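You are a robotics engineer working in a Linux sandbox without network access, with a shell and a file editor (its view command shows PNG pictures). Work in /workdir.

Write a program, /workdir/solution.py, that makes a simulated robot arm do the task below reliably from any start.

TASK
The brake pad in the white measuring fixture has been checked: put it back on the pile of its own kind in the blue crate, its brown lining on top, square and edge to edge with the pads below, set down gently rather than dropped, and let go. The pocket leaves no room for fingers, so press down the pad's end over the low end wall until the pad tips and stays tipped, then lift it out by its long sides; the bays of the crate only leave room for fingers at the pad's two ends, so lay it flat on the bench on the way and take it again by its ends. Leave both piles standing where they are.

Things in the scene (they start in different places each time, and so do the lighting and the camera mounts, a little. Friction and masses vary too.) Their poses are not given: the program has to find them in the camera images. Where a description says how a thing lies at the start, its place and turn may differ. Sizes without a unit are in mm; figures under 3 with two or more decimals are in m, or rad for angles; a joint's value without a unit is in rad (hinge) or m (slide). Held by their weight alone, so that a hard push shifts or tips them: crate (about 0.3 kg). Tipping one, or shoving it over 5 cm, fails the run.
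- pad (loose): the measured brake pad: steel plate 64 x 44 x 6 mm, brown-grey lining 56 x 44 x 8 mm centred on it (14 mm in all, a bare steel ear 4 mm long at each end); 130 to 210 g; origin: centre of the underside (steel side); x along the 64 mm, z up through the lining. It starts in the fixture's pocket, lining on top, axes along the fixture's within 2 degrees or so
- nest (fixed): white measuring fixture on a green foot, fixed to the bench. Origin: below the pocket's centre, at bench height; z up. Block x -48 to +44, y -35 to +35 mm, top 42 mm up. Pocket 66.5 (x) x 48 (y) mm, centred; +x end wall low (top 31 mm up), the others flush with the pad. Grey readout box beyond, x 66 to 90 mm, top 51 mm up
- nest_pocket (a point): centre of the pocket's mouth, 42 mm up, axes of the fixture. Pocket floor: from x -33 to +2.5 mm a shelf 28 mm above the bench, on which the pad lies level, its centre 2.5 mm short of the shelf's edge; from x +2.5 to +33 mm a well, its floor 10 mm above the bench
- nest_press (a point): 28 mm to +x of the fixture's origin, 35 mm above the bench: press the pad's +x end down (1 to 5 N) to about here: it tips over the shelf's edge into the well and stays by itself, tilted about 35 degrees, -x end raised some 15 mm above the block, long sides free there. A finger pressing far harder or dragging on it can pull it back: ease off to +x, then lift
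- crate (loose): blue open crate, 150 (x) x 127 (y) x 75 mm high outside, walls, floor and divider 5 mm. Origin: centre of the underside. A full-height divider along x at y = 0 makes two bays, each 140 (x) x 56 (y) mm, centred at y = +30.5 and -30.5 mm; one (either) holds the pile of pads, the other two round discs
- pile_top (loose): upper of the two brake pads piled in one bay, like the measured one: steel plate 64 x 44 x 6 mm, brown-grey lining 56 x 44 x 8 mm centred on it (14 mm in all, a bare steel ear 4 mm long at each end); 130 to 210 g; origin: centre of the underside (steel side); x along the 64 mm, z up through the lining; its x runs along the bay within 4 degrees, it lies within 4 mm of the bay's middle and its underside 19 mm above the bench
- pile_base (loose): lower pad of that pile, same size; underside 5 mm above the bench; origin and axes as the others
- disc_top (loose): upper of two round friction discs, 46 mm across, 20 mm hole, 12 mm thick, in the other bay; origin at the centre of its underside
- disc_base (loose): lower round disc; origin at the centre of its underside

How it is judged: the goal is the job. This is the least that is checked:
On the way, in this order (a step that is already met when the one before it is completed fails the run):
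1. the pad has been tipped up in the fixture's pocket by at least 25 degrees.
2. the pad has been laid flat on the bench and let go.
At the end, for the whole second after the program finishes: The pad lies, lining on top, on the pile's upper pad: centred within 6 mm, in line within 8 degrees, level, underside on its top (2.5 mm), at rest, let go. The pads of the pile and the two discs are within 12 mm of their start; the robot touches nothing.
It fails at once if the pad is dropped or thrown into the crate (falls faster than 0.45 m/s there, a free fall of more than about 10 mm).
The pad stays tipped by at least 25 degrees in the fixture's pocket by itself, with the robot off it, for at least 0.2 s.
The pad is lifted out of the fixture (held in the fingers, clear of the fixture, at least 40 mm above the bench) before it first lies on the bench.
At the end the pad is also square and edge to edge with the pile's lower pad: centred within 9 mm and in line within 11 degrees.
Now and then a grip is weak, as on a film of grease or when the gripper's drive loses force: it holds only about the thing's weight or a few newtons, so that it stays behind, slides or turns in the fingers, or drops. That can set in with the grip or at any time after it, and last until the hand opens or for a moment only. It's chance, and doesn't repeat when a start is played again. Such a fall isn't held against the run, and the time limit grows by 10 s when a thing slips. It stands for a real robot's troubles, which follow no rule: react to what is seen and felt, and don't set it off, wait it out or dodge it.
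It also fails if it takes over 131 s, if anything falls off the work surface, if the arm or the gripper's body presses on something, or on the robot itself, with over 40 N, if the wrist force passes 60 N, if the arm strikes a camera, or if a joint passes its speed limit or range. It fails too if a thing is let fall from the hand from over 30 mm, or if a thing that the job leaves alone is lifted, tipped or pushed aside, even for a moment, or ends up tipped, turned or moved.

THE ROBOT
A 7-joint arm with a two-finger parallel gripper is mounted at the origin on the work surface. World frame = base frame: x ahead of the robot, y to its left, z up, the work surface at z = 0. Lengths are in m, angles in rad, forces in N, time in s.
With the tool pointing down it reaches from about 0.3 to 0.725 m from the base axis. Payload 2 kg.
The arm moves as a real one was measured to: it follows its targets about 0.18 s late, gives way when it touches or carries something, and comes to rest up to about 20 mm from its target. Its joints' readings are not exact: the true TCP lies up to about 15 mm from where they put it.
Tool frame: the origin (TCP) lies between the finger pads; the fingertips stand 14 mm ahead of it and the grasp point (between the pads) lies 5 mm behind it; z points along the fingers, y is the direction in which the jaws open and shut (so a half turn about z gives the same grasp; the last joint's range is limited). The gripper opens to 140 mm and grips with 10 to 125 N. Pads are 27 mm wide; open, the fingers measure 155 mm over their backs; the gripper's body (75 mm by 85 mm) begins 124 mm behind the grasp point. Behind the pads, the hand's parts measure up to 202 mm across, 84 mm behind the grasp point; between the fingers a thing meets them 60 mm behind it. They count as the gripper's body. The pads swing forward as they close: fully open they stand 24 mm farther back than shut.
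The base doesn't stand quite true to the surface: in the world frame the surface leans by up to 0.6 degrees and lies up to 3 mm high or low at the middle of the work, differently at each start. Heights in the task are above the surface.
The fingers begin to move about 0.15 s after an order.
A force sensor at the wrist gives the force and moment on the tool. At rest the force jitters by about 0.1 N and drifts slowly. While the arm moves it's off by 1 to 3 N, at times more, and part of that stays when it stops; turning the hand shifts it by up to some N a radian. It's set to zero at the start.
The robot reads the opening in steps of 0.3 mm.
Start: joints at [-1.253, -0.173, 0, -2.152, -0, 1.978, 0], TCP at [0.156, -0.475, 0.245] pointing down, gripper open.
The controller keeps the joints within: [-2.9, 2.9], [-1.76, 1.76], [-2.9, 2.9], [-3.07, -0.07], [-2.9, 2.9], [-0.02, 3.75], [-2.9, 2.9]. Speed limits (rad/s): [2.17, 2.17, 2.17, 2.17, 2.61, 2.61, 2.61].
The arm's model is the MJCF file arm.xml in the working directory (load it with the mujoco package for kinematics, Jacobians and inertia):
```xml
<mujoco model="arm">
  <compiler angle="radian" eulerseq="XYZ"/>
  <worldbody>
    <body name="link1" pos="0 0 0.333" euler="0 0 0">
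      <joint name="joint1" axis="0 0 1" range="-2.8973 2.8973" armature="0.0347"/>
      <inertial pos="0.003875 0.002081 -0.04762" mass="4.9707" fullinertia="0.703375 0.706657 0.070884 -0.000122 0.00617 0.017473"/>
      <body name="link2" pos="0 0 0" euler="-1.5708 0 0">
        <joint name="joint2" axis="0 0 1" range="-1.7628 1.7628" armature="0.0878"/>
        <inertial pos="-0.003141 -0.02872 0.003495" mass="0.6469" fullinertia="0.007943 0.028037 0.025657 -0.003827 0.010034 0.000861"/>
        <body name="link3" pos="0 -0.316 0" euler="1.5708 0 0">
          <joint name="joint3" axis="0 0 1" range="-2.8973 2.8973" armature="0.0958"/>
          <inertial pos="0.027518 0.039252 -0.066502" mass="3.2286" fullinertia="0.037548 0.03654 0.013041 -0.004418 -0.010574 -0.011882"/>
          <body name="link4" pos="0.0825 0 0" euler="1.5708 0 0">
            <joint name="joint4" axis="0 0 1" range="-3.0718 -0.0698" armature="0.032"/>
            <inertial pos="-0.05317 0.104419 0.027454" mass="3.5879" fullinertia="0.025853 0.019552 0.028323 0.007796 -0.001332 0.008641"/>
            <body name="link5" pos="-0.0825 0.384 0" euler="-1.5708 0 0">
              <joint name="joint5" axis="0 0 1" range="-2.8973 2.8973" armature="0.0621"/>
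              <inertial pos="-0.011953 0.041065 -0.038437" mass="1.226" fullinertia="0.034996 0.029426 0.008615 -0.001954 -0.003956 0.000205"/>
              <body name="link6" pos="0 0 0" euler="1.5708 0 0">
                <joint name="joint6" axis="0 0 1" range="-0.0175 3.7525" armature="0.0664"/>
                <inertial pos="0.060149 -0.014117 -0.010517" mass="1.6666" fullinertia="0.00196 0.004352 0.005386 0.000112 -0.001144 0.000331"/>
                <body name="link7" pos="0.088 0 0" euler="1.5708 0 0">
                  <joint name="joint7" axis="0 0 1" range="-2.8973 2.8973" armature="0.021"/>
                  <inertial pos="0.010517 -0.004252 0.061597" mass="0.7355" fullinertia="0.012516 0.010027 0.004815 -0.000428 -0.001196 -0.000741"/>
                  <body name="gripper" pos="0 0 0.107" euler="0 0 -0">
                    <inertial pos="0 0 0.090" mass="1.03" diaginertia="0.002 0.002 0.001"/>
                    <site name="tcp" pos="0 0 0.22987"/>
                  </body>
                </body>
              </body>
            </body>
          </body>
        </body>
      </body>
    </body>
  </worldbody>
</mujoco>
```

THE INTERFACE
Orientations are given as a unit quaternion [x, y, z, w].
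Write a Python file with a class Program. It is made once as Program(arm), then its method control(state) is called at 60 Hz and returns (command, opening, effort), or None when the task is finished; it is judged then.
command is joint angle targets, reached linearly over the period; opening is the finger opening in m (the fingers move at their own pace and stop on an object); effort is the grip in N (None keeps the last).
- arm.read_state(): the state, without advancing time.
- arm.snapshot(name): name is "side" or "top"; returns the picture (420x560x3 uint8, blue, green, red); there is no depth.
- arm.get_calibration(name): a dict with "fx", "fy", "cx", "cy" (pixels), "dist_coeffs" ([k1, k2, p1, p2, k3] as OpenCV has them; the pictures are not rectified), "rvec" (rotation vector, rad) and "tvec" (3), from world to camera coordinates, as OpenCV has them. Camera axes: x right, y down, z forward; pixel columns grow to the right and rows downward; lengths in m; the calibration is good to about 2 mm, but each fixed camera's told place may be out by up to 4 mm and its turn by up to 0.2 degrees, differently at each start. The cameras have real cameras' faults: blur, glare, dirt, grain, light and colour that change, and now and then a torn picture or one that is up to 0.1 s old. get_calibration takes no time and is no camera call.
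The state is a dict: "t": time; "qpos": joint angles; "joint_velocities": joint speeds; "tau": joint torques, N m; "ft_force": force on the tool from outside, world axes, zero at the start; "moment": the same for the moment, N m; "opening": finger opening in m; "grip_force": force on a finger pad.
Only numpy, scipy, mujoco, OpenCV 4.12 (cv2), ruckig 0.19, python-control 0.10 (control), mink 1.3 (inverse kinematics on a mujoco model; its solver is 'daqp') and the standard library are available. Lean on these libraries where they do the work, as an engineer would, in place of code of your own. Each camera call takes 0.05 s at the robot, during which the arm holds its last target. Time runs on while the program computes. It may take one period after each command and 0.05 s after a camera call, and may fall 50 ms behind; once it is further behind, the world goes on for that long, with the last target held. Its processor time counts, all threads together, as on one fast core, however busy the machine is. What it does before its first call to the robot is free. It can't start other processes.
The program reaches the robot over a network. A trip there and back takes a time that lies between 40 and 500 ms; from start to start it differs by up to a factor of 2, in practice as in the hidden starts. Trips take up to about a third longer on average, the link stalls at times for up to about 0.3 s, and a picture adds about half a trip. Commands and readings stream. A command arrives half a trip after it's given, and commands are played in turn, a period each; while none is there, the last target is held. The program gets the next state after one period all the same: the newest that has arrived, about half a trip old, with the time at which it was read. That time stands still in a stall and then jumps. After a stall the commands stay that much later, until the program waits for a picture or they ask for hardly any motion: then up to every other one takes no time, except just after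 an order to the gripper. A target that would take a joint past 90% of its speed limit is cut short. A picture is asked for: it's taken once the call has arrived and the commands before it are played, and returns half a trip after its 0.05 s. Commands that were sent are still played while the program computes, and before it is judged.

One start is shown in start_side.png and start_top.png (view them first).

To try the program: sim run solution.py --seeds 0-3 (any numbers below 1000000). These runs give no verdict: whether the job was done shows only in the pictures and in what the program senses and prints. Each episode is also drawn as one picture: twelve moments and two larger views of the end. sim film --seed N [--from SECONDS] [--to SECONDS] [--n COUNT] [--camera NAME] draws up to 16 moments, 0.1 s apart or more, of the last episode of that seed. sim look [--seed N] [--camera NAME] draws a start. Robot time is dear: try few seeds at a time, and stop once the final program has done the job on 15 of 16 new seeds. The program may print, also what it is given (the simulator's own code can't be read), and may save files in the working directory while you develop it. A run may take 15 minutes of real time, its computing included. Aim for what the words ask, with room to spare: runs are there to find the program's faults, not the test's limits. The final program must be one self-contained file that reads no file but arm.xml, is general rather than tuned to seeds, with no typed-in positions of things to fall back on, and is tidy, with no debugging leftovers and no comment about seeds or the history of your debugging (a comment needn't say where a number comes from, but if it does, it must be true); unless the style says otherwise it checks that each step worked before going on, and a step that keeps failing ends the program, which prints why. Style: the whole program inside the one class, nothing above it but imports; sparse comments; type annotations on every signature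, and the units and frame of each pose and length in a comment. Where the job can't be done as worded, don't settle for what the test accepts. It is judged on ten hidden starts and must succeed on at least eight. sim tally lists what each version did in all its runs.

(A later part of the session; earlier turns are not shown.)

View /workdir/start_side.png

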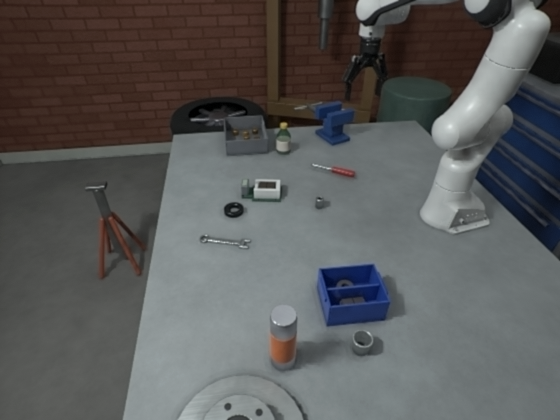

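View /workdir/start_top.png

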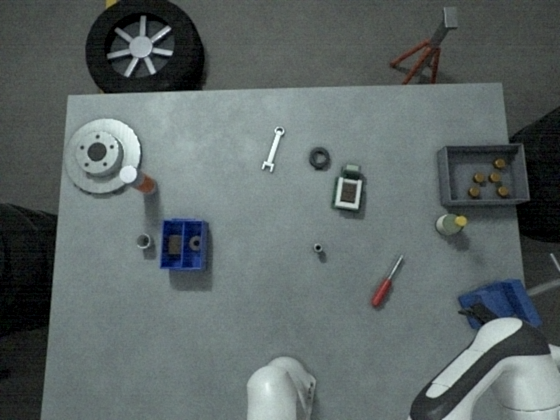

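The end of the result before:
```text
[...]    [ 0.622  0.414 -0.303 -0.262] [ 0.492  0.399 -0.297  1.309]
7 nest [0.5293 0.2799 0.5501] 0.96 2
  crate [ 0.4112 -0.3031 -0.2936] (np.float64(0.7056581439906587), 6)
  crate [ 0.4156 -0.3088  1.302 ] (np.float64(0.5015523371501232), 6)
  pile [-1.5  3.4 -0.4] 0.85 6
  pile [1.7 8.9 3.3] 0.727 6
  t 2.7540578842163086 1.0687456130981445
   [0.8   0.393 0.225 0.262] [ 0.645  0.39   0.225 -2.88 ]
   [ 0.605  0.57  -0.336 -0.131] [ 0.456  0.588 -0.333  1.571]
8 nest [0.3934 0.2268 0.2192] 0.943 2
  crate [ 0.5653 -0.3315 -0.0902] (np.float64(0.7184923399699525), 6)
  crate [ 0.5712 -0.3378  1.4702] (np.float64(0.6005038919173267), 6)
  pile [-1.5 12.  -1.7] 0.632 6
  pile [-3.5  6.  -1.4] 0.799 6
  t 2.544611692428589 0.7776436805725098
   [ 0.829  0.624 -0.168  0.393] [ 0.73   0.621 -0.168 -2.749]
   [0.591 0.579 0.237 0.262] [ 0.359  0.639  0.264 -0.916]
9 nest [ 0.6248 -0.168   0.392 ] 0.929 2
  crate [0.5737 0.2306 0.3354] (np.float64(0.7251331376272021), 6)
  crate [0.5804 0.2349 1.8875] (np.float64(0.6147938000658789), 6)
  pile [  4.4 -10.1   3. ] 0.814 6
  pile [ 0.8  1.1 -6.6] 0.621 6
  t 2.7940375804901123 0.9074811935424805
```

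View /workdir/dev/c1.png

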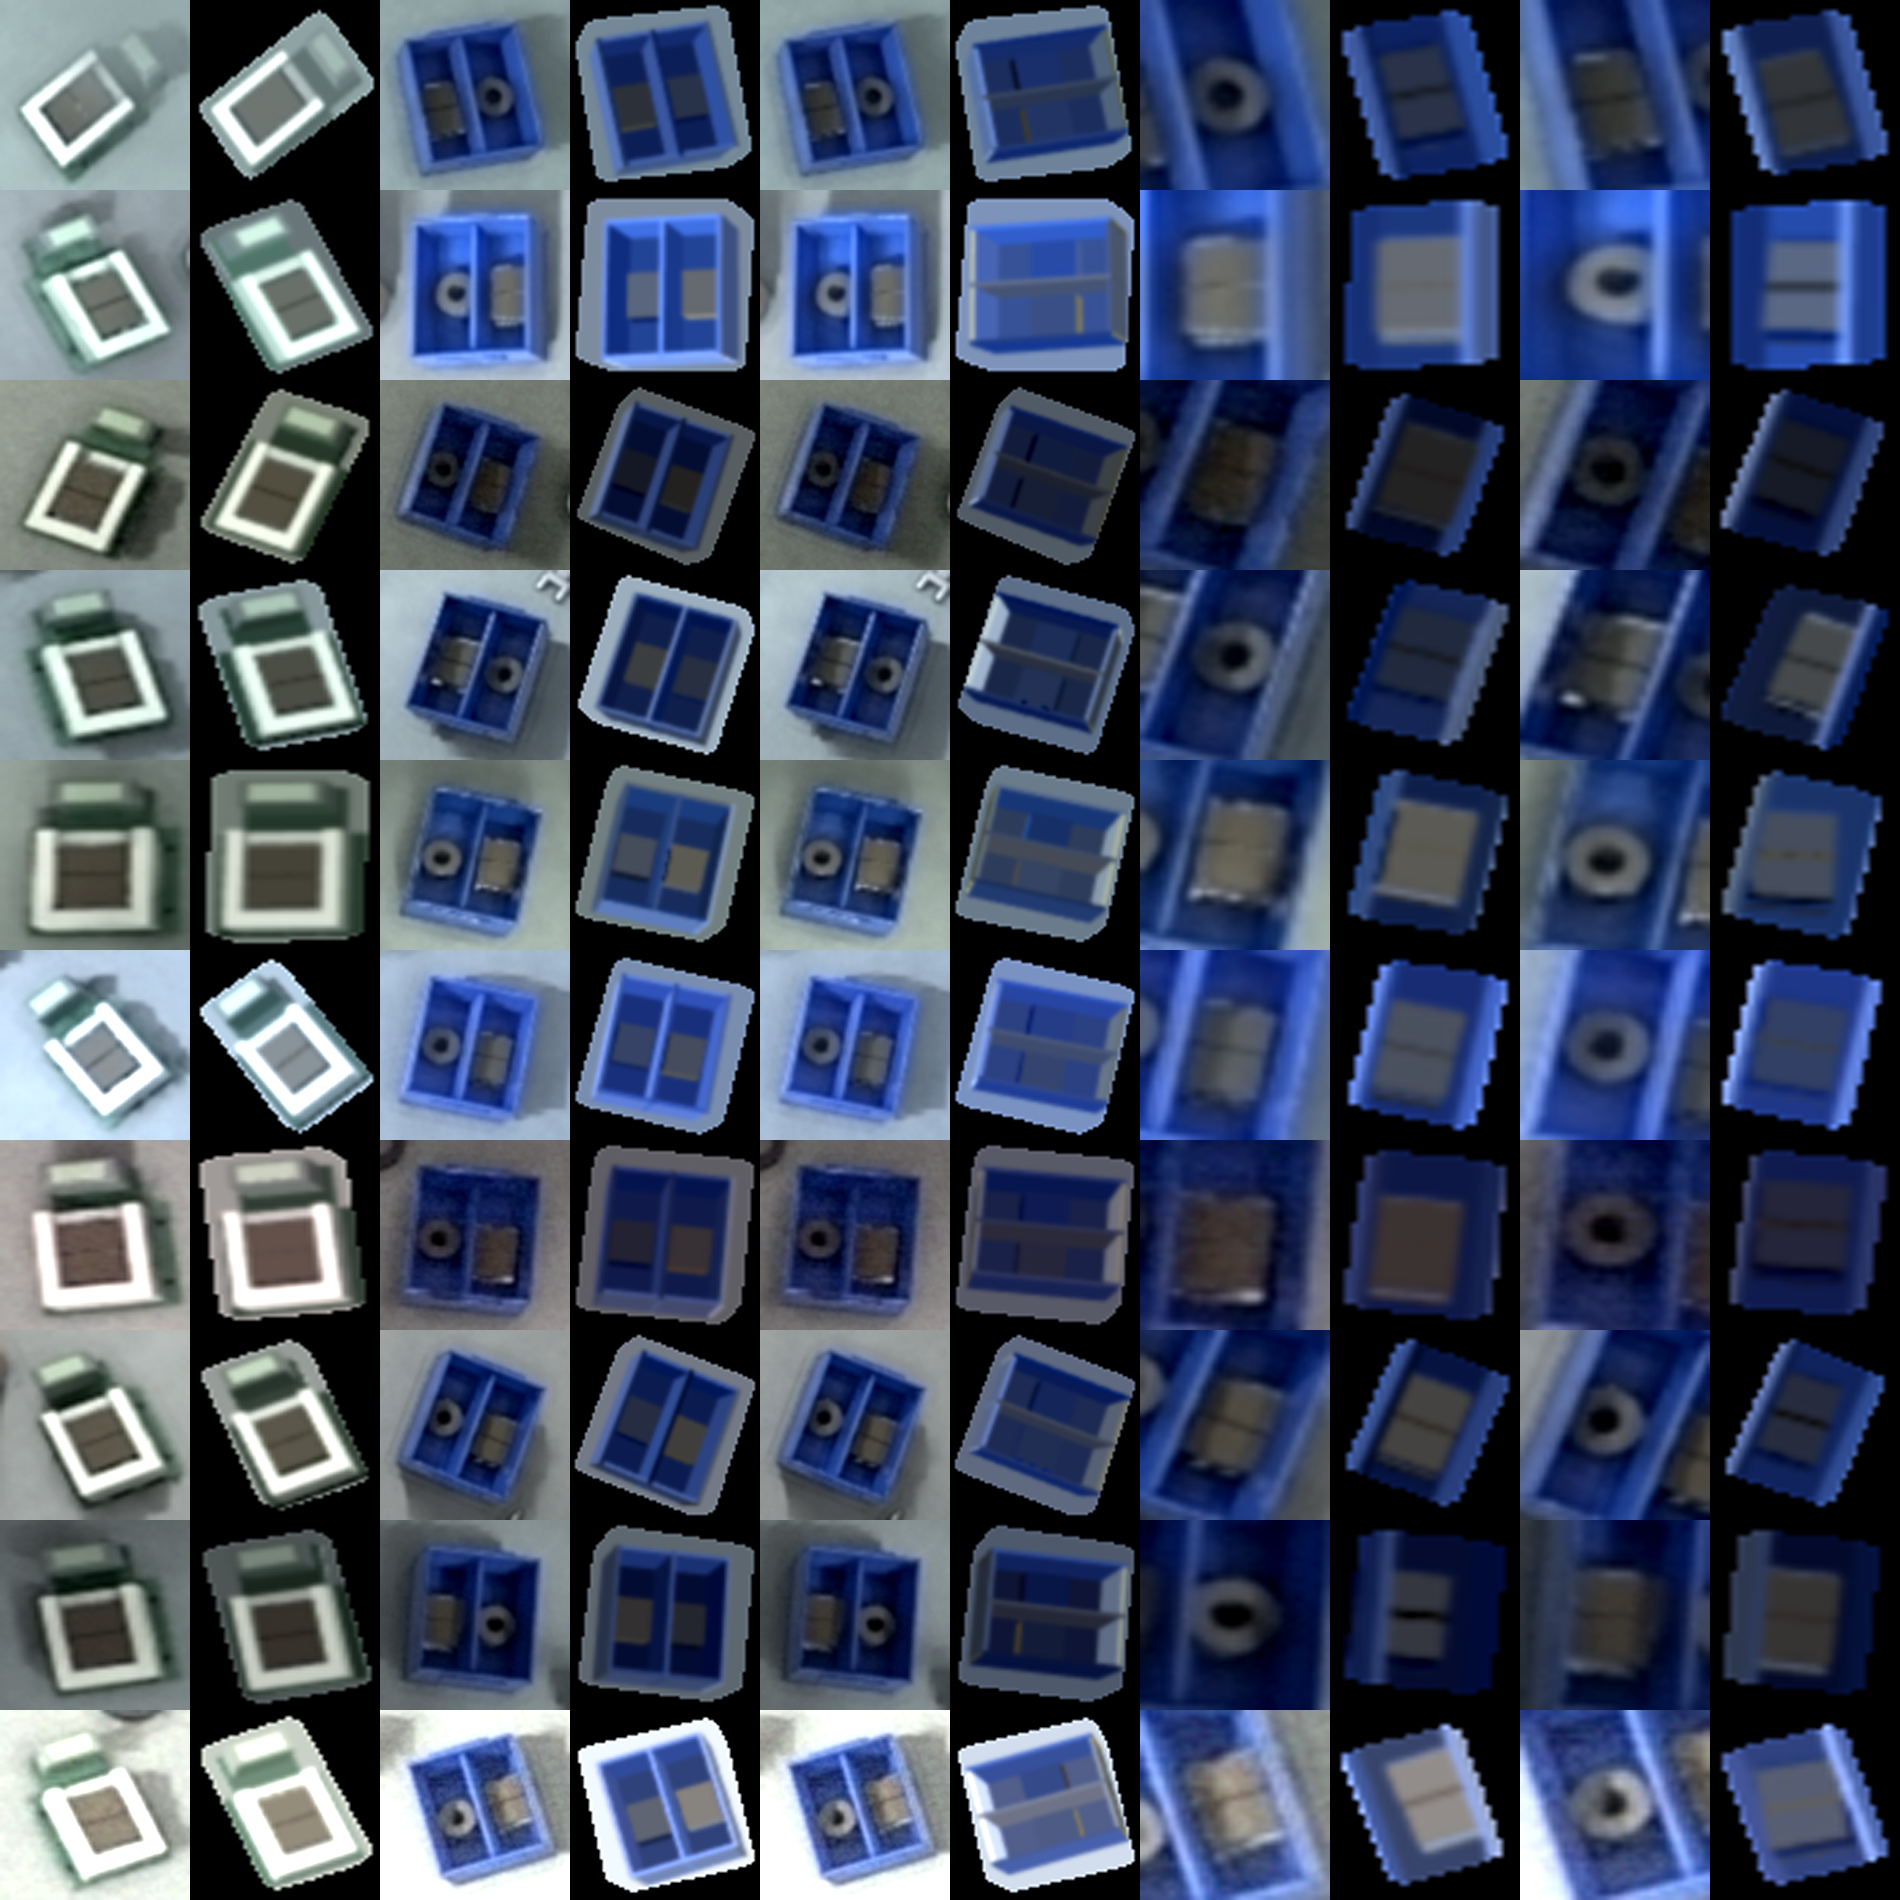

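```bash
cd /workdir/dev; cat > vis3.py <<'E'
from vis2 import *
C0=[[0.588,-0.231,0.131],[0.573,0.342,-0.131],[0.453,-0.318,-0.393],[0.582,0.12,-0.262],[0.648,-0.255,-0.262],[0.549,-0.216,-0.262],[0.624,-0.186,-0.131],[0.414,-0.303,-0.262],[0.57,-0.336,-0.131],[0.579,0.237,0.262]]
def overlay(v,n,img,cen,items,R=33,Z=8,gain=1):
    u,w=np.round(v.project(n,cen)[0]).astype(int);c=img[w-R:w+R,u-R:u+R]
    c=cv2.resize(np.clip(c*gain,0,255).astype(np.uint8),None,fx=Z,fy=Z,interpolation=cv2.INTER_CUBIC)
    if c.ndim==2:c=cv2.cvtColor(c,cv2.COLOR_GRAY2BGR)
    for T,b,col in items:
        P=(v.project(n,corners(T,b))-[u-R,w-R]+.5)*Z-.5
        cv2.polylines(c,[np.round(P[[1,3,7,5]]*16).astype(np.int32)],True,col,1,cv2.LINE_AA,4)
    return c
if __name__=='__main__':
  rows=[];ST=(.001,.001,.02)
  for s in range(10):
    v,im=load(s);c=np.array(C0[s]);I=im['top']
    b=v.ortho('top',I,c,np.arange(-.2,.2,.005),np.arange(-.2,.2,.005),0);wb=np.median(b.reshape(-1,3),0);I=I/wb
    bl=(I[...,0]-I[...,2])/(I[...,0]+I[...,2]+.05)
    lum=I.mean(2)
    F=np.dstack([bl,I[...,0]-I[...,2]]).astype(np.float32)
    p=patch(v,'top',F,corners(frame(*c),(-78,78,-70,70,0,75)))
    c,q,it=fit(p,lambda x:[(frame(*x),V.CRATE)]+[(frame(*x)@frame(0,y,0),[(-25,25,-22,22,5,31,9+(y>0))]) for y in(-.0305,.0305)],c,ST,iters=15);print(s,np.round(c,4),q,it);C=frame(*c)
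    items=[(C,(-75,75,-63.5,63.5,0,75),(0,255,255)),(C,(-70,70,-2.5,2.5,0,75),(0,255,255)),(C,(-75,75,-63.5,63.5,0,0),(0,255,0))]
    res=[]
    for y in(-.0305,.0305):
        p=patch(v,'top',F,corners(C@frame(0,y,0),(-42,42,-26,26,33,33)),2)
        x,q,it=fit(p,lambda x:[(C,V.CRATE),(C@frame(*x,.019),V.PAD)],(0,y,0),ST,iters=12);print('  pile',np.round((x-[0,y,0])*[1e3,1e3,57.3],1),round(q,3),it);res.append((q,x))
    x=max(res,key=lambda a:a[0])[1];items.append((C@frame(*x,.019),(-28,28,-22,22,0,14),(0,0,255)))
    rows.append(np.hstack([overlay(v,'top',I,C[:3,3]+[0,0,.04],items,gain=200,Z=7),overlay(v,'top',bl,C[:3,3]+[0,0,.04],items,gain=300,Z=7)]))
  cv2.imwrite('c1.png',np.vstack([np.hstack(rows[i:i+2]) for i in (0,2,4,8)]))
E
OMP_NUM_THREADS=1 python vis3.py
```

View /workdir/dev/c1.png

```text
0 [ 0.583  -0.2277  0.186 ] 0.8544455543283715 6
  pile [-0.6  1.7  6.5] 0.646 12
  pile [-4.6  2.9  4.1] 0.857 12
1 [ 0.5667  0.3386 -0.0666] 0.863432250304631 6
  pile [-3.7  0.7 -1. ] 0.888 12
  pile [-2.4 -1.   1.2] 0.739 12
2 [ 0.4528 -0.3104 -0.3559] 0.8690937678619408 7
  pile [ 1.7  2.2 -0.9] 0.899 12
  pile [ 1.5 -0.  -2. ] 0.699 10
3 [ 0.5773  0.1169 -0.2661] 0.8234823122686927 6
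  pile [ 3.8  1.4 -0.7] 0.683 12
  pile [ 2.1  3.8 -0.8] 0.855 12
4 [ 0.6393 -0.2507 -0.259 ] 0.8278101748330923 9
  pile [ 7.8 -3.4  3.7] 0.892 9
  pile [-2.1  2.4 -1. ] 0.744 12
5 [ 0.545  -0.2102 -0.2231] 0.8558623925574511 8
  pile [-2.6  4.6 -0.2] 0.868 12
  pile [-1.1  0.9 -4. ] 0.68 12
6 [ 0.6163 -0.1807 -0.1455] 0.8520385353819017 8
  pile [-6.3  0.1  1.5] 0.886 9
  pile [ 0.2  1.8 -0.6] 0.675 12
7 [ 0.4132 -0.3    -0.2927] 0.8579398069607789 6
  pile [-1.7  0.4 -0.7] 0.876 12
  pile [0.4 5.7 2.3] 0.684 6
8 [ 0.5653 -0.3305 -0.0999] 0.8830068148121413 7
  pile [-3.7  2.8  5.5] 0.786 12
  pile [-3.4 -0.1 -3.9] 0.899 11
9 [0.5751 0.2324 0.3299] 0.8770889010118298 8
  pile [ 3.  -2.8  0.4] 0.89 12
  pile [-4.9  1.  -9. ] 0.806 11
```

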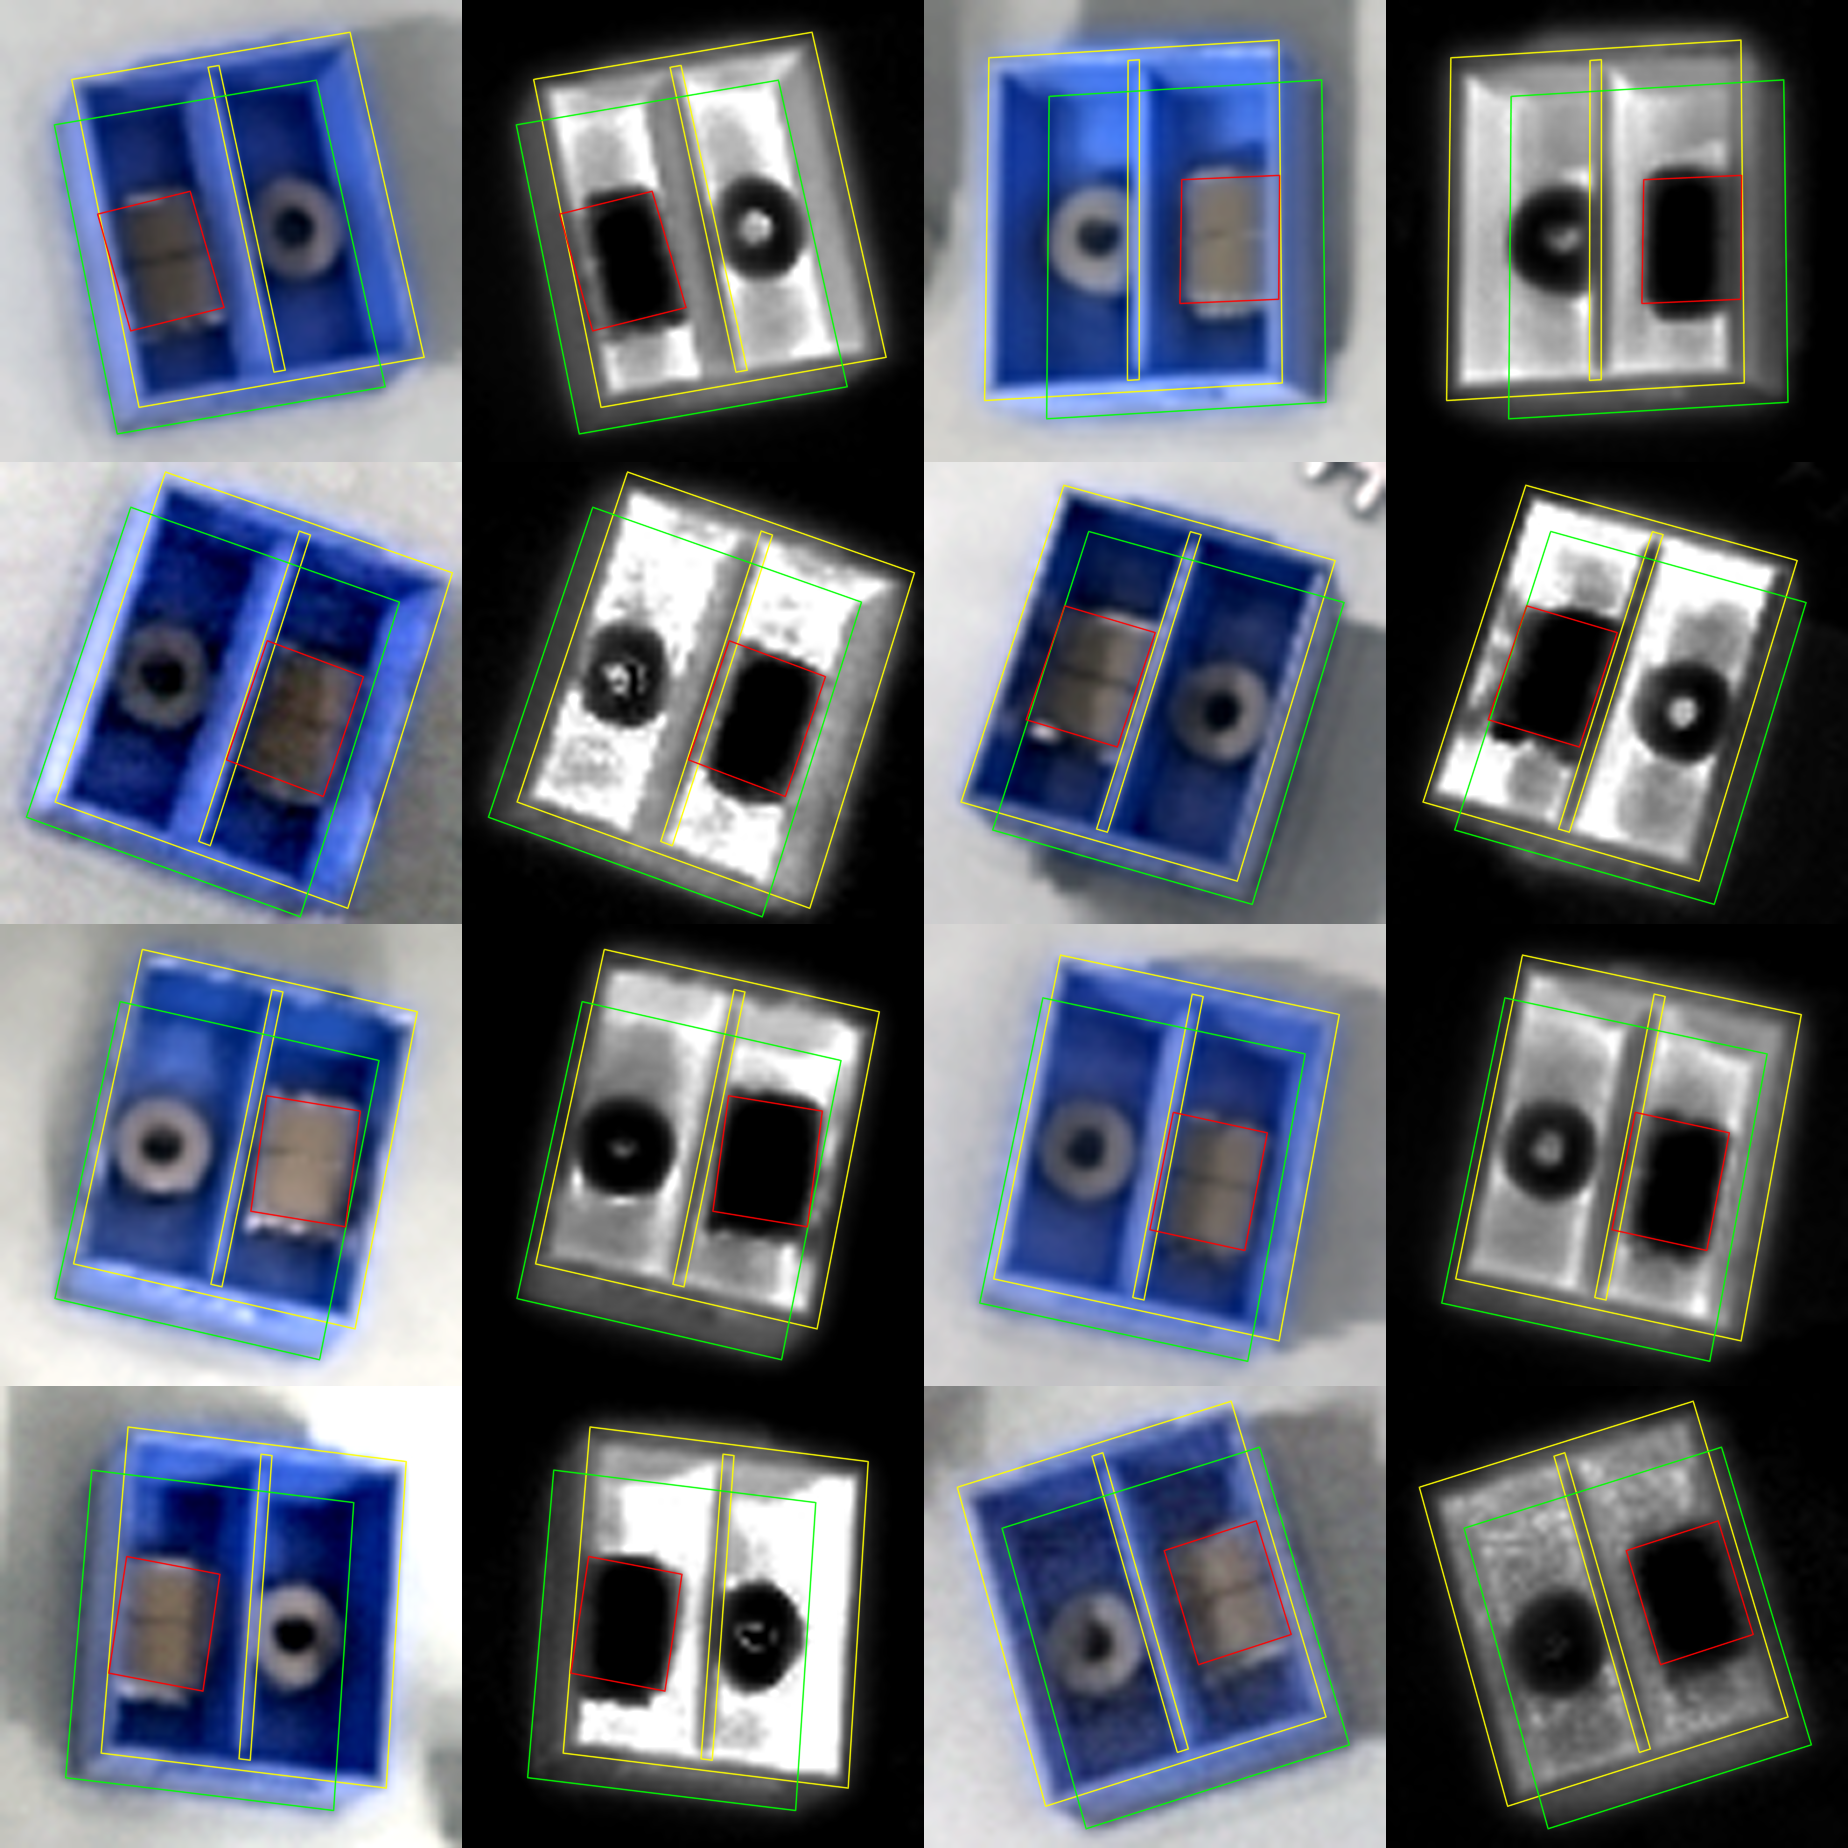

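```bash
cd /workdir/dev; cat > vis4.py <<'E'
from vis3 import *
import sys
def labels(p,bodies):
    N=p['rays'].shape[1];depth=np.full(N,np.inf,np.float32);lab=np.zeros(N,np.int64);L=1
    for T,boxes in bodies:
        o=(T[:3,:3].T@(p['eye']-T[:3,3])*1e3);inv=1/(T[:3,:3].T.astype(np.float32)@p['rays']+np.float32(1e-12))
        for b in boxes:
            e=(np.reshape(b[:6],(3,2))-o[:,None]).astype(np.float32);a=e[:,:1]*inv;c=e[:,1:]*inv
            t=np.minimum(a,c);near=t.max(0);i=np.flatnonzero((near<np.maximum(a,c).min(0))&(near<depth))
            depth[i]=near[i];lab[i]=1+3*b[6]+t[:,i].argmax(0);L=max(L,4+3*b[6])
    return np.bincount(np.arange(N)//8*L+lab,minlength=N//8*L).reshape(*p['mask'].shape,L).astype(np.float32)/8
def fit2(p,scene,x0,step,iters=8,blur=(0.6,1.6),wt=(1,1),show=None):
    x=np.array(x0,float);step=np.array(step);m=p['mask'];y=p['img'][m];y=y-y.mean(0);w=np.ones_like(y)
    for it in range(iters+1):
        cov=labels(p,scene(x));dc=[(labels(p,scene(x+d))-labels(p,scene(x-d)))/2 for d in np.diag(step)] if it<iters else []
        H=1e-3*np.eye(len(x));g=np.zeros(len(x));q=[];mod=[]
        for k,sg in enumerate(blur):
            A=cv2.GaussianBlur(cov,(0,0),sg)[m]
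            for _ in range(2):
                Aw=A*w[:,k:k+1];P=np.linalg.solve(A.T@Aw+0.02*np.eye(A.shape[1]),Aw.T);col=P@y[:,k];r=y[:,k]-A@col
                s2=2.2*np.median(r**2);w[:,k]=1/(1+r**2/(4*s2))
            q.append(1-(r**2).sum()/(y[:,k]**2).sum());mod.append(A@col)
            if dc:
                J=np.array([cv2.GaussianBlur(d@col.astype(np.float32),(0,0),sg)[m] for d in dc]).T;J=J-A@(P@J)
                H+=wt[k]*J.T@(J*w[:,k:k+1])/s2;g+=wt[k]*J.T@(w[:,k]*r)/s2
        if it==iters:break
        dx=np.linalg.solve(H,g);x+=np.clip(dx*1.5,-3,3)*step
        if abs(dx).max()<0.04:break
    if show is not None:
        o=np.zeros_like(p['img']);o[m]=np.array(mod).T+p['img'][m].mean(0);show.append((p['img'],o))
    return x,np.round(q,3),it
CR=V.CRATE[:5]+[(-70,70,-58.5,0,0,5,8),(-70,70,0,58.5,0,5,9),(-79,-75,-28,28,58,66,10),(75,79,-28,28,58,66,11)]
GR=[(a,b,c,d,-1,0,14+i) for i,(a,b,c,d) in enumerate([(-150,0,63.5,150),(0,150,63.5,150),(-150,0,-150,-63.5),(0,150,-150,-63.5),(75,150,-63.5,63.5)])]
def feat(I):
    Y=I@np.float32([.114,.587,.299]);return np.dstack([Y,I[...,0]-Y]).astype(np.float32)
if __name__=='__main__':
  rows=[];ST=(.001,.001,.015)
  for s in range(10):
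    v,im=load(s);c=np.array(C0[s]);I=im['top']
    b=v.ortho('top',I,c,np.arange(-.2,.2,.005),np.arange(-.2,.2,.005),0);wb=np.median(b.reshape(-1,3),0);I=I/wb
    F=feat(I);sh=[]
    p=patch(v,'top',F,corners(frame(*c),(-78,78,-70,70,0,75)))
    sc=lambda x:[(frame(*x),CR+GR)]+[(frame(*x)@frame(0,y,0),[(-25,25,-22,22,5,31,12+(y>0))]) for y in(-.0305,.0305)]
    c,q,it=fit2(p,sc,c,ST,iters=15,show=sh);print(s,np.round(c,4),q,it);C=frame(*c)
    for wt in((1,0),(0,1)):
        c2,q,it=fit2(p,sc,c,ST,iters=15,wt=wt);print('    ',wt,np.round((c2-c)*[1e3,1e3,57],1),q,it)
    print('    blur',[list(fit2(p,sc,c,ST,iters=0,blur=b)[1]) for b in((.4,1),(.6,1.4),(.8,1.8),(1,2.2))].__repr__().replace('np.float32','').replace('np.float64',''))
    items=[(C,(-75,75,-63.5,63.5,0,75),(0,255,255)),(C,(-70,70,-2.5,2.5,0,75),(0,255,255))]
    res=[]
    for y in(-.0305,.0305):
        p=patch(v,'top',F,corners(C@frame(0,y,0),(-42,42,-26,26,33,33)),2);sc=lambda x:[(C,CR),(C@frame(*x,.019),V.PAD),(C@frame(*x,.005),V.PAD)]
        x,q,it=fit2(p,sc,(0,y,0),ST,iters=12);print('  pile',np.round((x-[0,y,0])*[1e3,1e3,57.3],1),q,it,[np.round((fit2(p,sc,x,ST,wt=wt)[0]-[0,y,0])*[1e3,1e3,57.3],1) for wt in((1,0),(0,1))]);res.append((q[1],x))
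    x=max(res,key=lambda a:a[0])[1];items.append((C@frame(*x,.019),(-28,28,-22,22,0,14),(0,0,255)))
    rows.append(np.hstack([overlay(v,'top',F[...,0],C[:3,3]+[0,0,.04],it_,gain=280,Z=7) for it_ in (items,[])]))
  cv2.imwrite('c1.png',np.vstack([np.hstack(rows[i:i+2]) for i in (0,2,4,8)]))
E
OMP_NUM_THREADS=1 python vis4.py
```

View /workdir/dev/c1.png

```text
0 [ 0.5827 -0.228   0.1834] [0.895 0.974] 4
     (1, 0) [-0.7  1.8  0. ] [0.894 0.968] 8
     (0, 1) [ 0.4  0.  -0. ] [0.894 0.973] 3
    blur [[(0.893), (0.942)], [(0.898), (0.966)], [(0.9), (0.981)], [(0.9), (0.988)]]
  pile [-1.2  0.1  3.1] [0.602 0.959] 12 [array([ 2.7, -4.1, -0.1]), array([-1.3,  0.2,  2.8])]
  pile [-3.7  2.3  3.5] [0.905 0.981] 12 [array([-3.5,  2.7,  4.6]), array([-4.5,  2.2,  3.6])]
1 [ 0.566   0.3381 -0.0715] [0.802 0.935] 7
     (1, 0) [-0.3 -2.8 -0.3] [0.83  0.918] 7
     (0, 1) [0.5 1.5 0.3] [0.767 0.935] 7
    blur [[(0.795), (0.899)], [(0.813), (0.926)], [(0.821), (0.944)], [(0.824), (0.955)]]
  pile [-1.7 -0.4 -2.5] [0.815 0.928] 12 [array([ 0.1, -1.6,  1.4]), array([-5.3,  1.8, -3.3])]
  pile [-4.7 -0.8 -4.2] [0.479 0.868] 12 [array([-0.4, -7.1,  3. ]), array([-4. ,  2.7, -5.2])]
2 [ 0.452  -0.3106 -0.356 ] [0.882 0.965] 9
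     (1, 0) [-1.2 -1.8  0. ] [0.889 0.951] 7
     (0, 1) [ 1.1 -0.1 -0.1] [0.878 0.967] 2
    blur [[(0.881), (0.941)], [(0.887), (0.96)], [(0.889), (0.971)], [(0.888), (0.975)]]
  pile [1.8 1.8 1. ] [0.771 0.972] 12 [array([ 1.4, -6.2,  0.1]), array([3.1, 1.9, 1.8])]
  pile [-1.1  1.1  6.7] [0.91  0.969] 12 [array([ 4. ,  2.7, 12.1]), array([-1.7,  1. ,  7.3])]
3 [ 0.5786  0.1176 -0.2727] [0.896 0.943] 6
     (1, 0) [-0.8 -0.7  0. ] [0.899 0.938] 5
     (0, 1) [1.1 0.4 0.1] [0.891 0.947] 13
    blur [[(0.894), (0.915)], [(0.903), (0.939)], [(0.906), (0.954)], [(0.908), (0.963)]]
  pile [0.4 1.6 1.4] [0.617 0.937] 12 [array([ 5. , -2.5, -1.3]), array([0.5, 1.6, 0.1])]
  pile [ 2.7  0.1 -3.7] [0.66  0.938] 12 [array([ 0.8, -7.7, -6.9]), array([ 0.2,  3.5, -2.5])]
4 [ 0.64   -0.2508 -0.2581] [0.862 0.941] 14
     (1, 0) [-0.7  2.1 -0.2] [0.87  0.928] 4
     (0, 1) [ 0.1 -1.6  0.2] [0.846 0.945] 10
    blur [[(0.854), (0.919)], [(0.865), (0.938)], [(0.87), (0.952)], [(0.871), (0.959)]]
  pile [ 7.7 -2.9  5.1] [0.742 0.975] 12 [array([ 7.4, -1.2,  1.3]), array([ 7.3, -3.7,  7.9])]
  pile [-3.1  0.3  2.6] [0.369 0.963] 12 [array([3.5, 5.8, 4.3]), array([-3.6,  0.7,  2.9])]
5 [ 0.5451 -0.2097 -0.2225] [0.874 0.964] 8
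     (1, 0) [-0.2  0.3  0.2] [0.873 0.964] 8
     (0, 1) [ 0.3 -0.2 -0.1] [0.872 0.964] 15
    blur [[(0.872), (0.929)], [(0.88), (0.955)], [(0.882), (0.973)], [(0.881), (0.983)]]
  pile [-2.1  3.2 -1.4] [0.82  0.974] 12 [array([-1.7,  2.6, -1.4]), array([-2.7,  3.1,  0.7])]
  pile [-1.2  0.1 -6.8] [0.841 0.941] 12 [array([ 3.2, -0.8, -7.3]), array([-1.9,  0.1, -7.3])]
6 [ 0.616  -0.1814 -0.1408] [0.88 0.94] 6
     (1, 0) [0.7 1.3 0.2] [0.883 0.935] 4
     (0, 1) [-0.3 -0.4 -0.1] [0.878 0.943] 4
    blur [[(0.877), (0.914)], [(0.882), (0.938)], [(0.884), (0.954)], [(0.885), (0.962)]]
  pile [-4.6  0.5  1.7] [0.526 0.969] 12 [array([-4.5,  3.7, -2.9]), array([-6.4, -0. ,  1.2])]
  pile [ 0.7 -0.4  6.3] [0.534 0.95 ] 12 [array([5.2, 3.1, 9.5]), array([0. , 0.3, 8.5])]
7 [ 0.4142 -0.2998 -0.288 ] [0.859 0.962] 6
     (1, 0) [ 0.4  2.1 -0.2] [0.863 0.953] 4
     (0, 1) [ 0.1 -0.5 -0. ] [0.86  0.962] 1
    blur [[(0.859), (0.932)], [(0.866), (0.955)], [(0.869), (0.97)], [(0.869), (0.978)]]
  pile [-2.6 -1.2  1.6] [0.603 0.983] 11 [array([-3.8,  0.7,  0.7]), array([-0.8, -1.4,  1. ])]
  pile [-1.8  3.4 16.3] [0.697 0.955] 12 [array([ 1.2,  2.9, 21.1]), array([-2.4,  3.4, 16.2])]
8 [ 0.5646 -0.3299 -0.0965] [0.9   0.955] 7
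     (1, 0) [-0.1  1.5  0.1] [0.904 0.95 ] 5
     (0, 1) [ 0.3 -0.9 -0.3] [0.894 0.955] 6
    blur [[(0.894), (0.923)], [(0.903), (0.947)], [(0.908), (0.962)], [(0.911), (0.969)]]
  pile [-2.1  0.4  6.5] [0.563 0.891] 12 [array([-2.8, 10.5,  4.2]), array([-1.7, -0.9,  5.7])]
  pile [-1.3  1.6 -1.1] [0.803 0.93 ] 5 [array([-1.2,  5.3, -0.3]), array([-4. , -1. , -0.2])]
9 [0.574  0.2318 0.3324] [0.883 0.96 ] 5
     (1, 0) [ 0.3 -1.8 -0. ] [0.89  0.951] 7
     (0, 1) [ 0.9  1.1 -0. ] [0.873 0.962] 11
    blur [[(0.878), (0.926)], [(0.887), (0.951)], [(0.89), (0.967)], [(0.891), (0.974)]]
  pile [ 3.3 -2.6 -0.2] [0.731 0.967] 12 [array([  3.9, -12.7,   2.5]), array([ 5.6, -1.3, -0.5])]
  pile [-2.2  2.2 -1.3] [0.506 0.963] 12 [array([ 0.9,  1.2, -2.1]), array([-2.6,  2.2, -3.2])]
```

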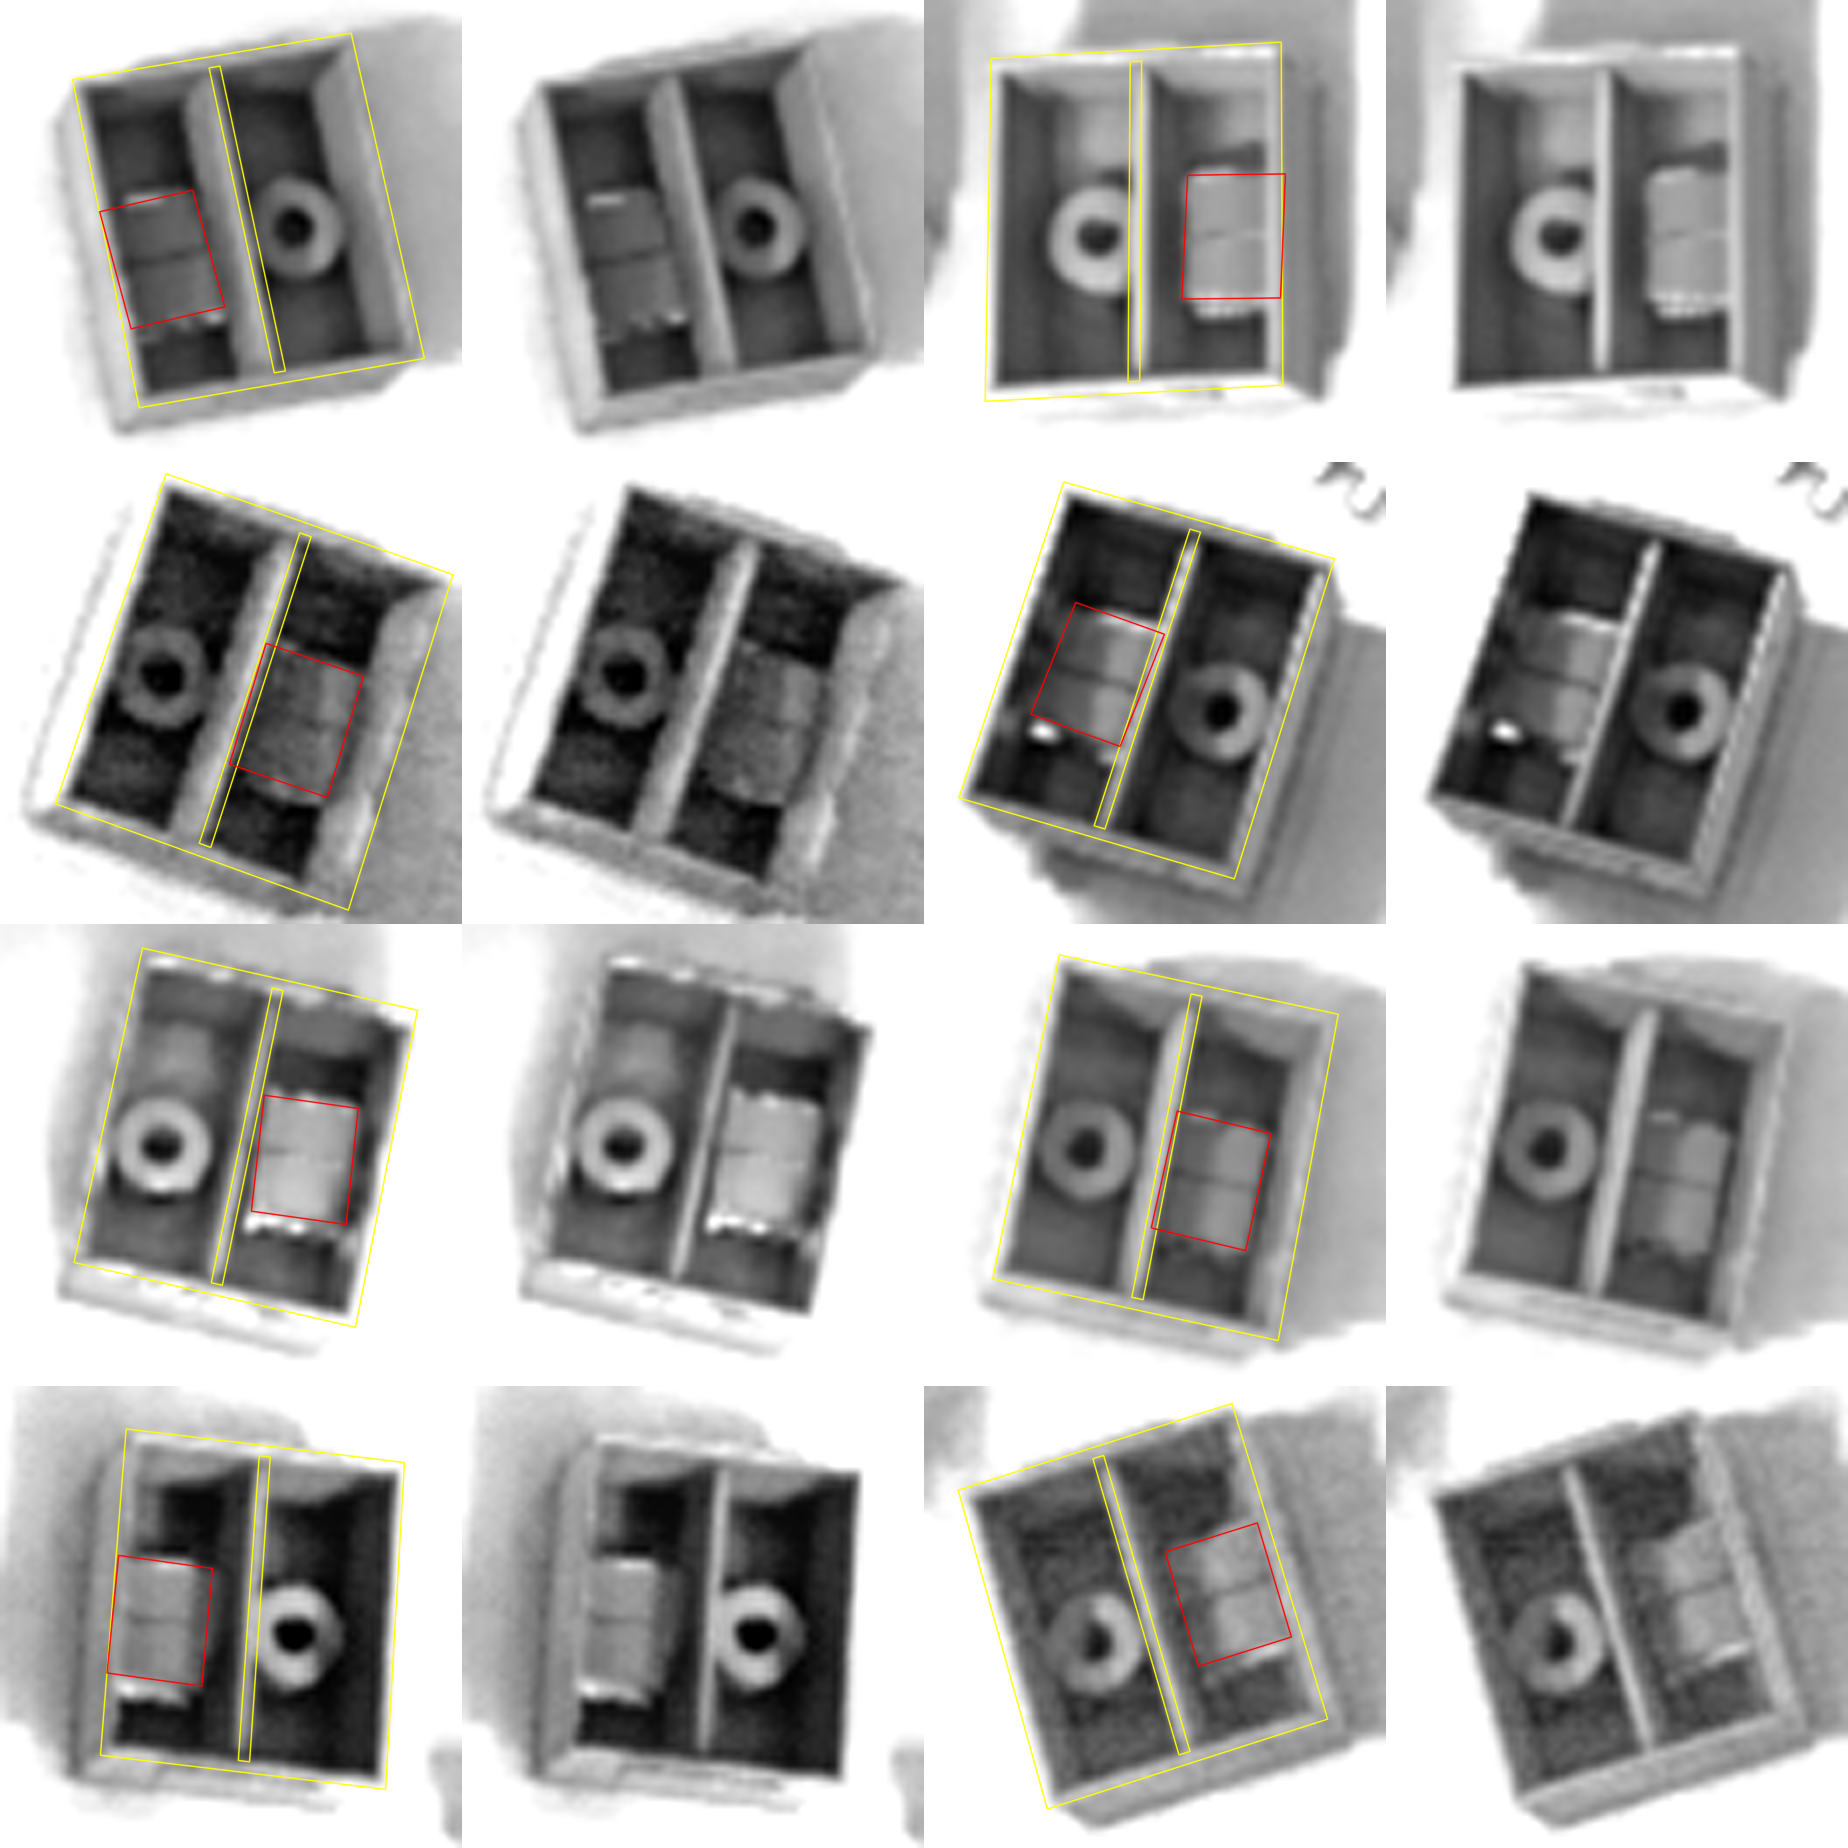

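```bash
cd /workdir/dev; cat > ca.py <<'E'
from vis4 import *
for s in range(10):
    v,im=load(s)
    for n in ('top',):
        I=im[n];I=I/np.median(I[100:300,150:400].reshape(-1,3),0);Y=feat(I)[...,0]
        U,W=np.meshgrid(np.arange(560)-279.5,np.arange(420)-209.5);out=[]
        for sg in (1.5,2,2.5,3):
            Yb=cv2.GaussianBlur(Y,(0,0),sg);gy,gx=np.gradient(Yb);rad=gx*U+gy*W
            sat=cv2.dilate((np.abs(cv2.GaussianBlur(I[...,0]-I[...,2],(0,0),2))/(Yb+.1)>.2).astype(np.uint8),np.ones((11,11)))
            m=(sat==0)&(np.hypot(gx,gy)>0.015)
            hp=lambda a:(a-cv2.GaussianBlur(a,(0,0),5))[m]
            A=np.c_[hp(rad),hp(gx),hp(gy),hp(Yb)]
            row=[]
            for ch in(0,2):
                y=hp(I[...,ch]-Y);c=np.linalg.lstsq(A,y,rcond=None)[0];row+=[c[0]*1e3,c[1],c[2],1-np.var(y-A@c)/np.var(y)]
            out.append(row)
        print(s,n,np.round(out[2],2),np.round(np.array(out)[:,3],2))
    d=pickle.load(open(f'data/s{s}.pkl','rb'));A=np.array(d['img']['top']).astype(np.float32).mean(-1)
    print('    ',np.round([cv2.phaseCorrelate(A[0],a)[0] for a in A[1:]],2).tolist(),np.round(A.mean((1,2)),1),np.round([np.std(a-np.median(A,0)) for a in A],1))
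E
python ca.py
```

```text
0 top [ 0.69  0.02 -0.    0.41 -0.01 -0.01  0.01  0.32] [0.52 0.47 0.41 0.35]
     [[-0.01, 0.01], [-0.0, 0.0], [0.0, 0.0]] [104.6 104.8 104.8 104.7] [0.5 0.5 0.5 0.5]
1 top [ 0.66 -0.01  0.    0.41 -0.09 -0.01  0.    0.2 ] [0.55 0.48 0.41 0.35]
     [[0.0, 0.01], [-0.0, -0.0], [-0.0, 0.0]] [112.9 113.2 112.9 113.1] [0.5 0.5 0.5 0.5]
2 top [ 0.74 -0.   -0.01  0.23  0.01  0.01 -0.01  0.32] [0.29 0.26 0.23 0.2 ]
     [[0.02, 0.0], [-0.0, 0.0], [0.0, 0.0]] [83.5 84.5 85.2 84.6] [2.1 3.2 2.  1.9]
3 top [ 0.63  0.02 -0.01  0.45  0.02 -0.02  0.01  0.36] [0.59 0.52 0.45 0.38]
     [[-0.0, 0.0], [-0.0, 0.0], [-0.0, -0.01]] [98.3 98.4 98.2 97. ] [0.7 0.7 0.7 1. ]
4 top [ 0.67  0.   -0.02  0.12  0.03  0.01 -0.    0.34] [0.13 0.13 0.12 0.11]
     [[0.0, 0.0], [0.0, 0.01], [-0.0, 0.0]] [97.4 96.9 96.9 96.9] [0.7 0.5 0.5 0.7]
5 top [ 0.74  0.01 -0.    0.44 -0.03 -0.01 -0.01  0.34] [0.61 0.52 0.44 0.36]
     [[-0.0, -0.0], [0.0, -0.0], [-0.0, -0.01]] [123.8 123.6 123.3 123.8] [0.5 0.5 0.5 0.5]
6 top [ 0.71 -0.01 -0.    0.11  0.05  0.    0.01  0.01] [0.11 0.11 0.11 0.1 ]
     [[0.01, -0.01], [0.01, -0.01], [0.02, -0.0]] [96.1 96.5 96.7 96.3] [4.2 2.8 2.8 4.1]
7 top [ 0.69  0.    0.01  0.45 -0.03  0.01  0.    0.23] [0.46 0.47 0.45 0.42]
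     [[-0.0, 0.0], [-0.0, -0.0], [0.01, 0.0]] [100.3  99.6  99.3  99.6] [0.6 0.8 0.9 0.5]
8 top [ 0.74  0.01 -0.01  0.3  -0.06  0.01 -0.    0.31] [0.37 0.34 0.3  0.27]
     [[0.01, 0.0], [0.0, 0.0], [0.02, 0.0]] [73.3 73.2 73.5 73.9] [4.8 4.5 5.1 4.6]
9 top [ 0.75 -0.01 -0.01  0.14 -0.02 -0.   -0.    0.05] [0.15 0.15 0.14 0.12]
     [[0.01, 0.0], [-0.01, 0.01], [0.02, 0.02]] [157.1 157.1 157.3 157.1] [3.9 4.  4.  4. ]
```

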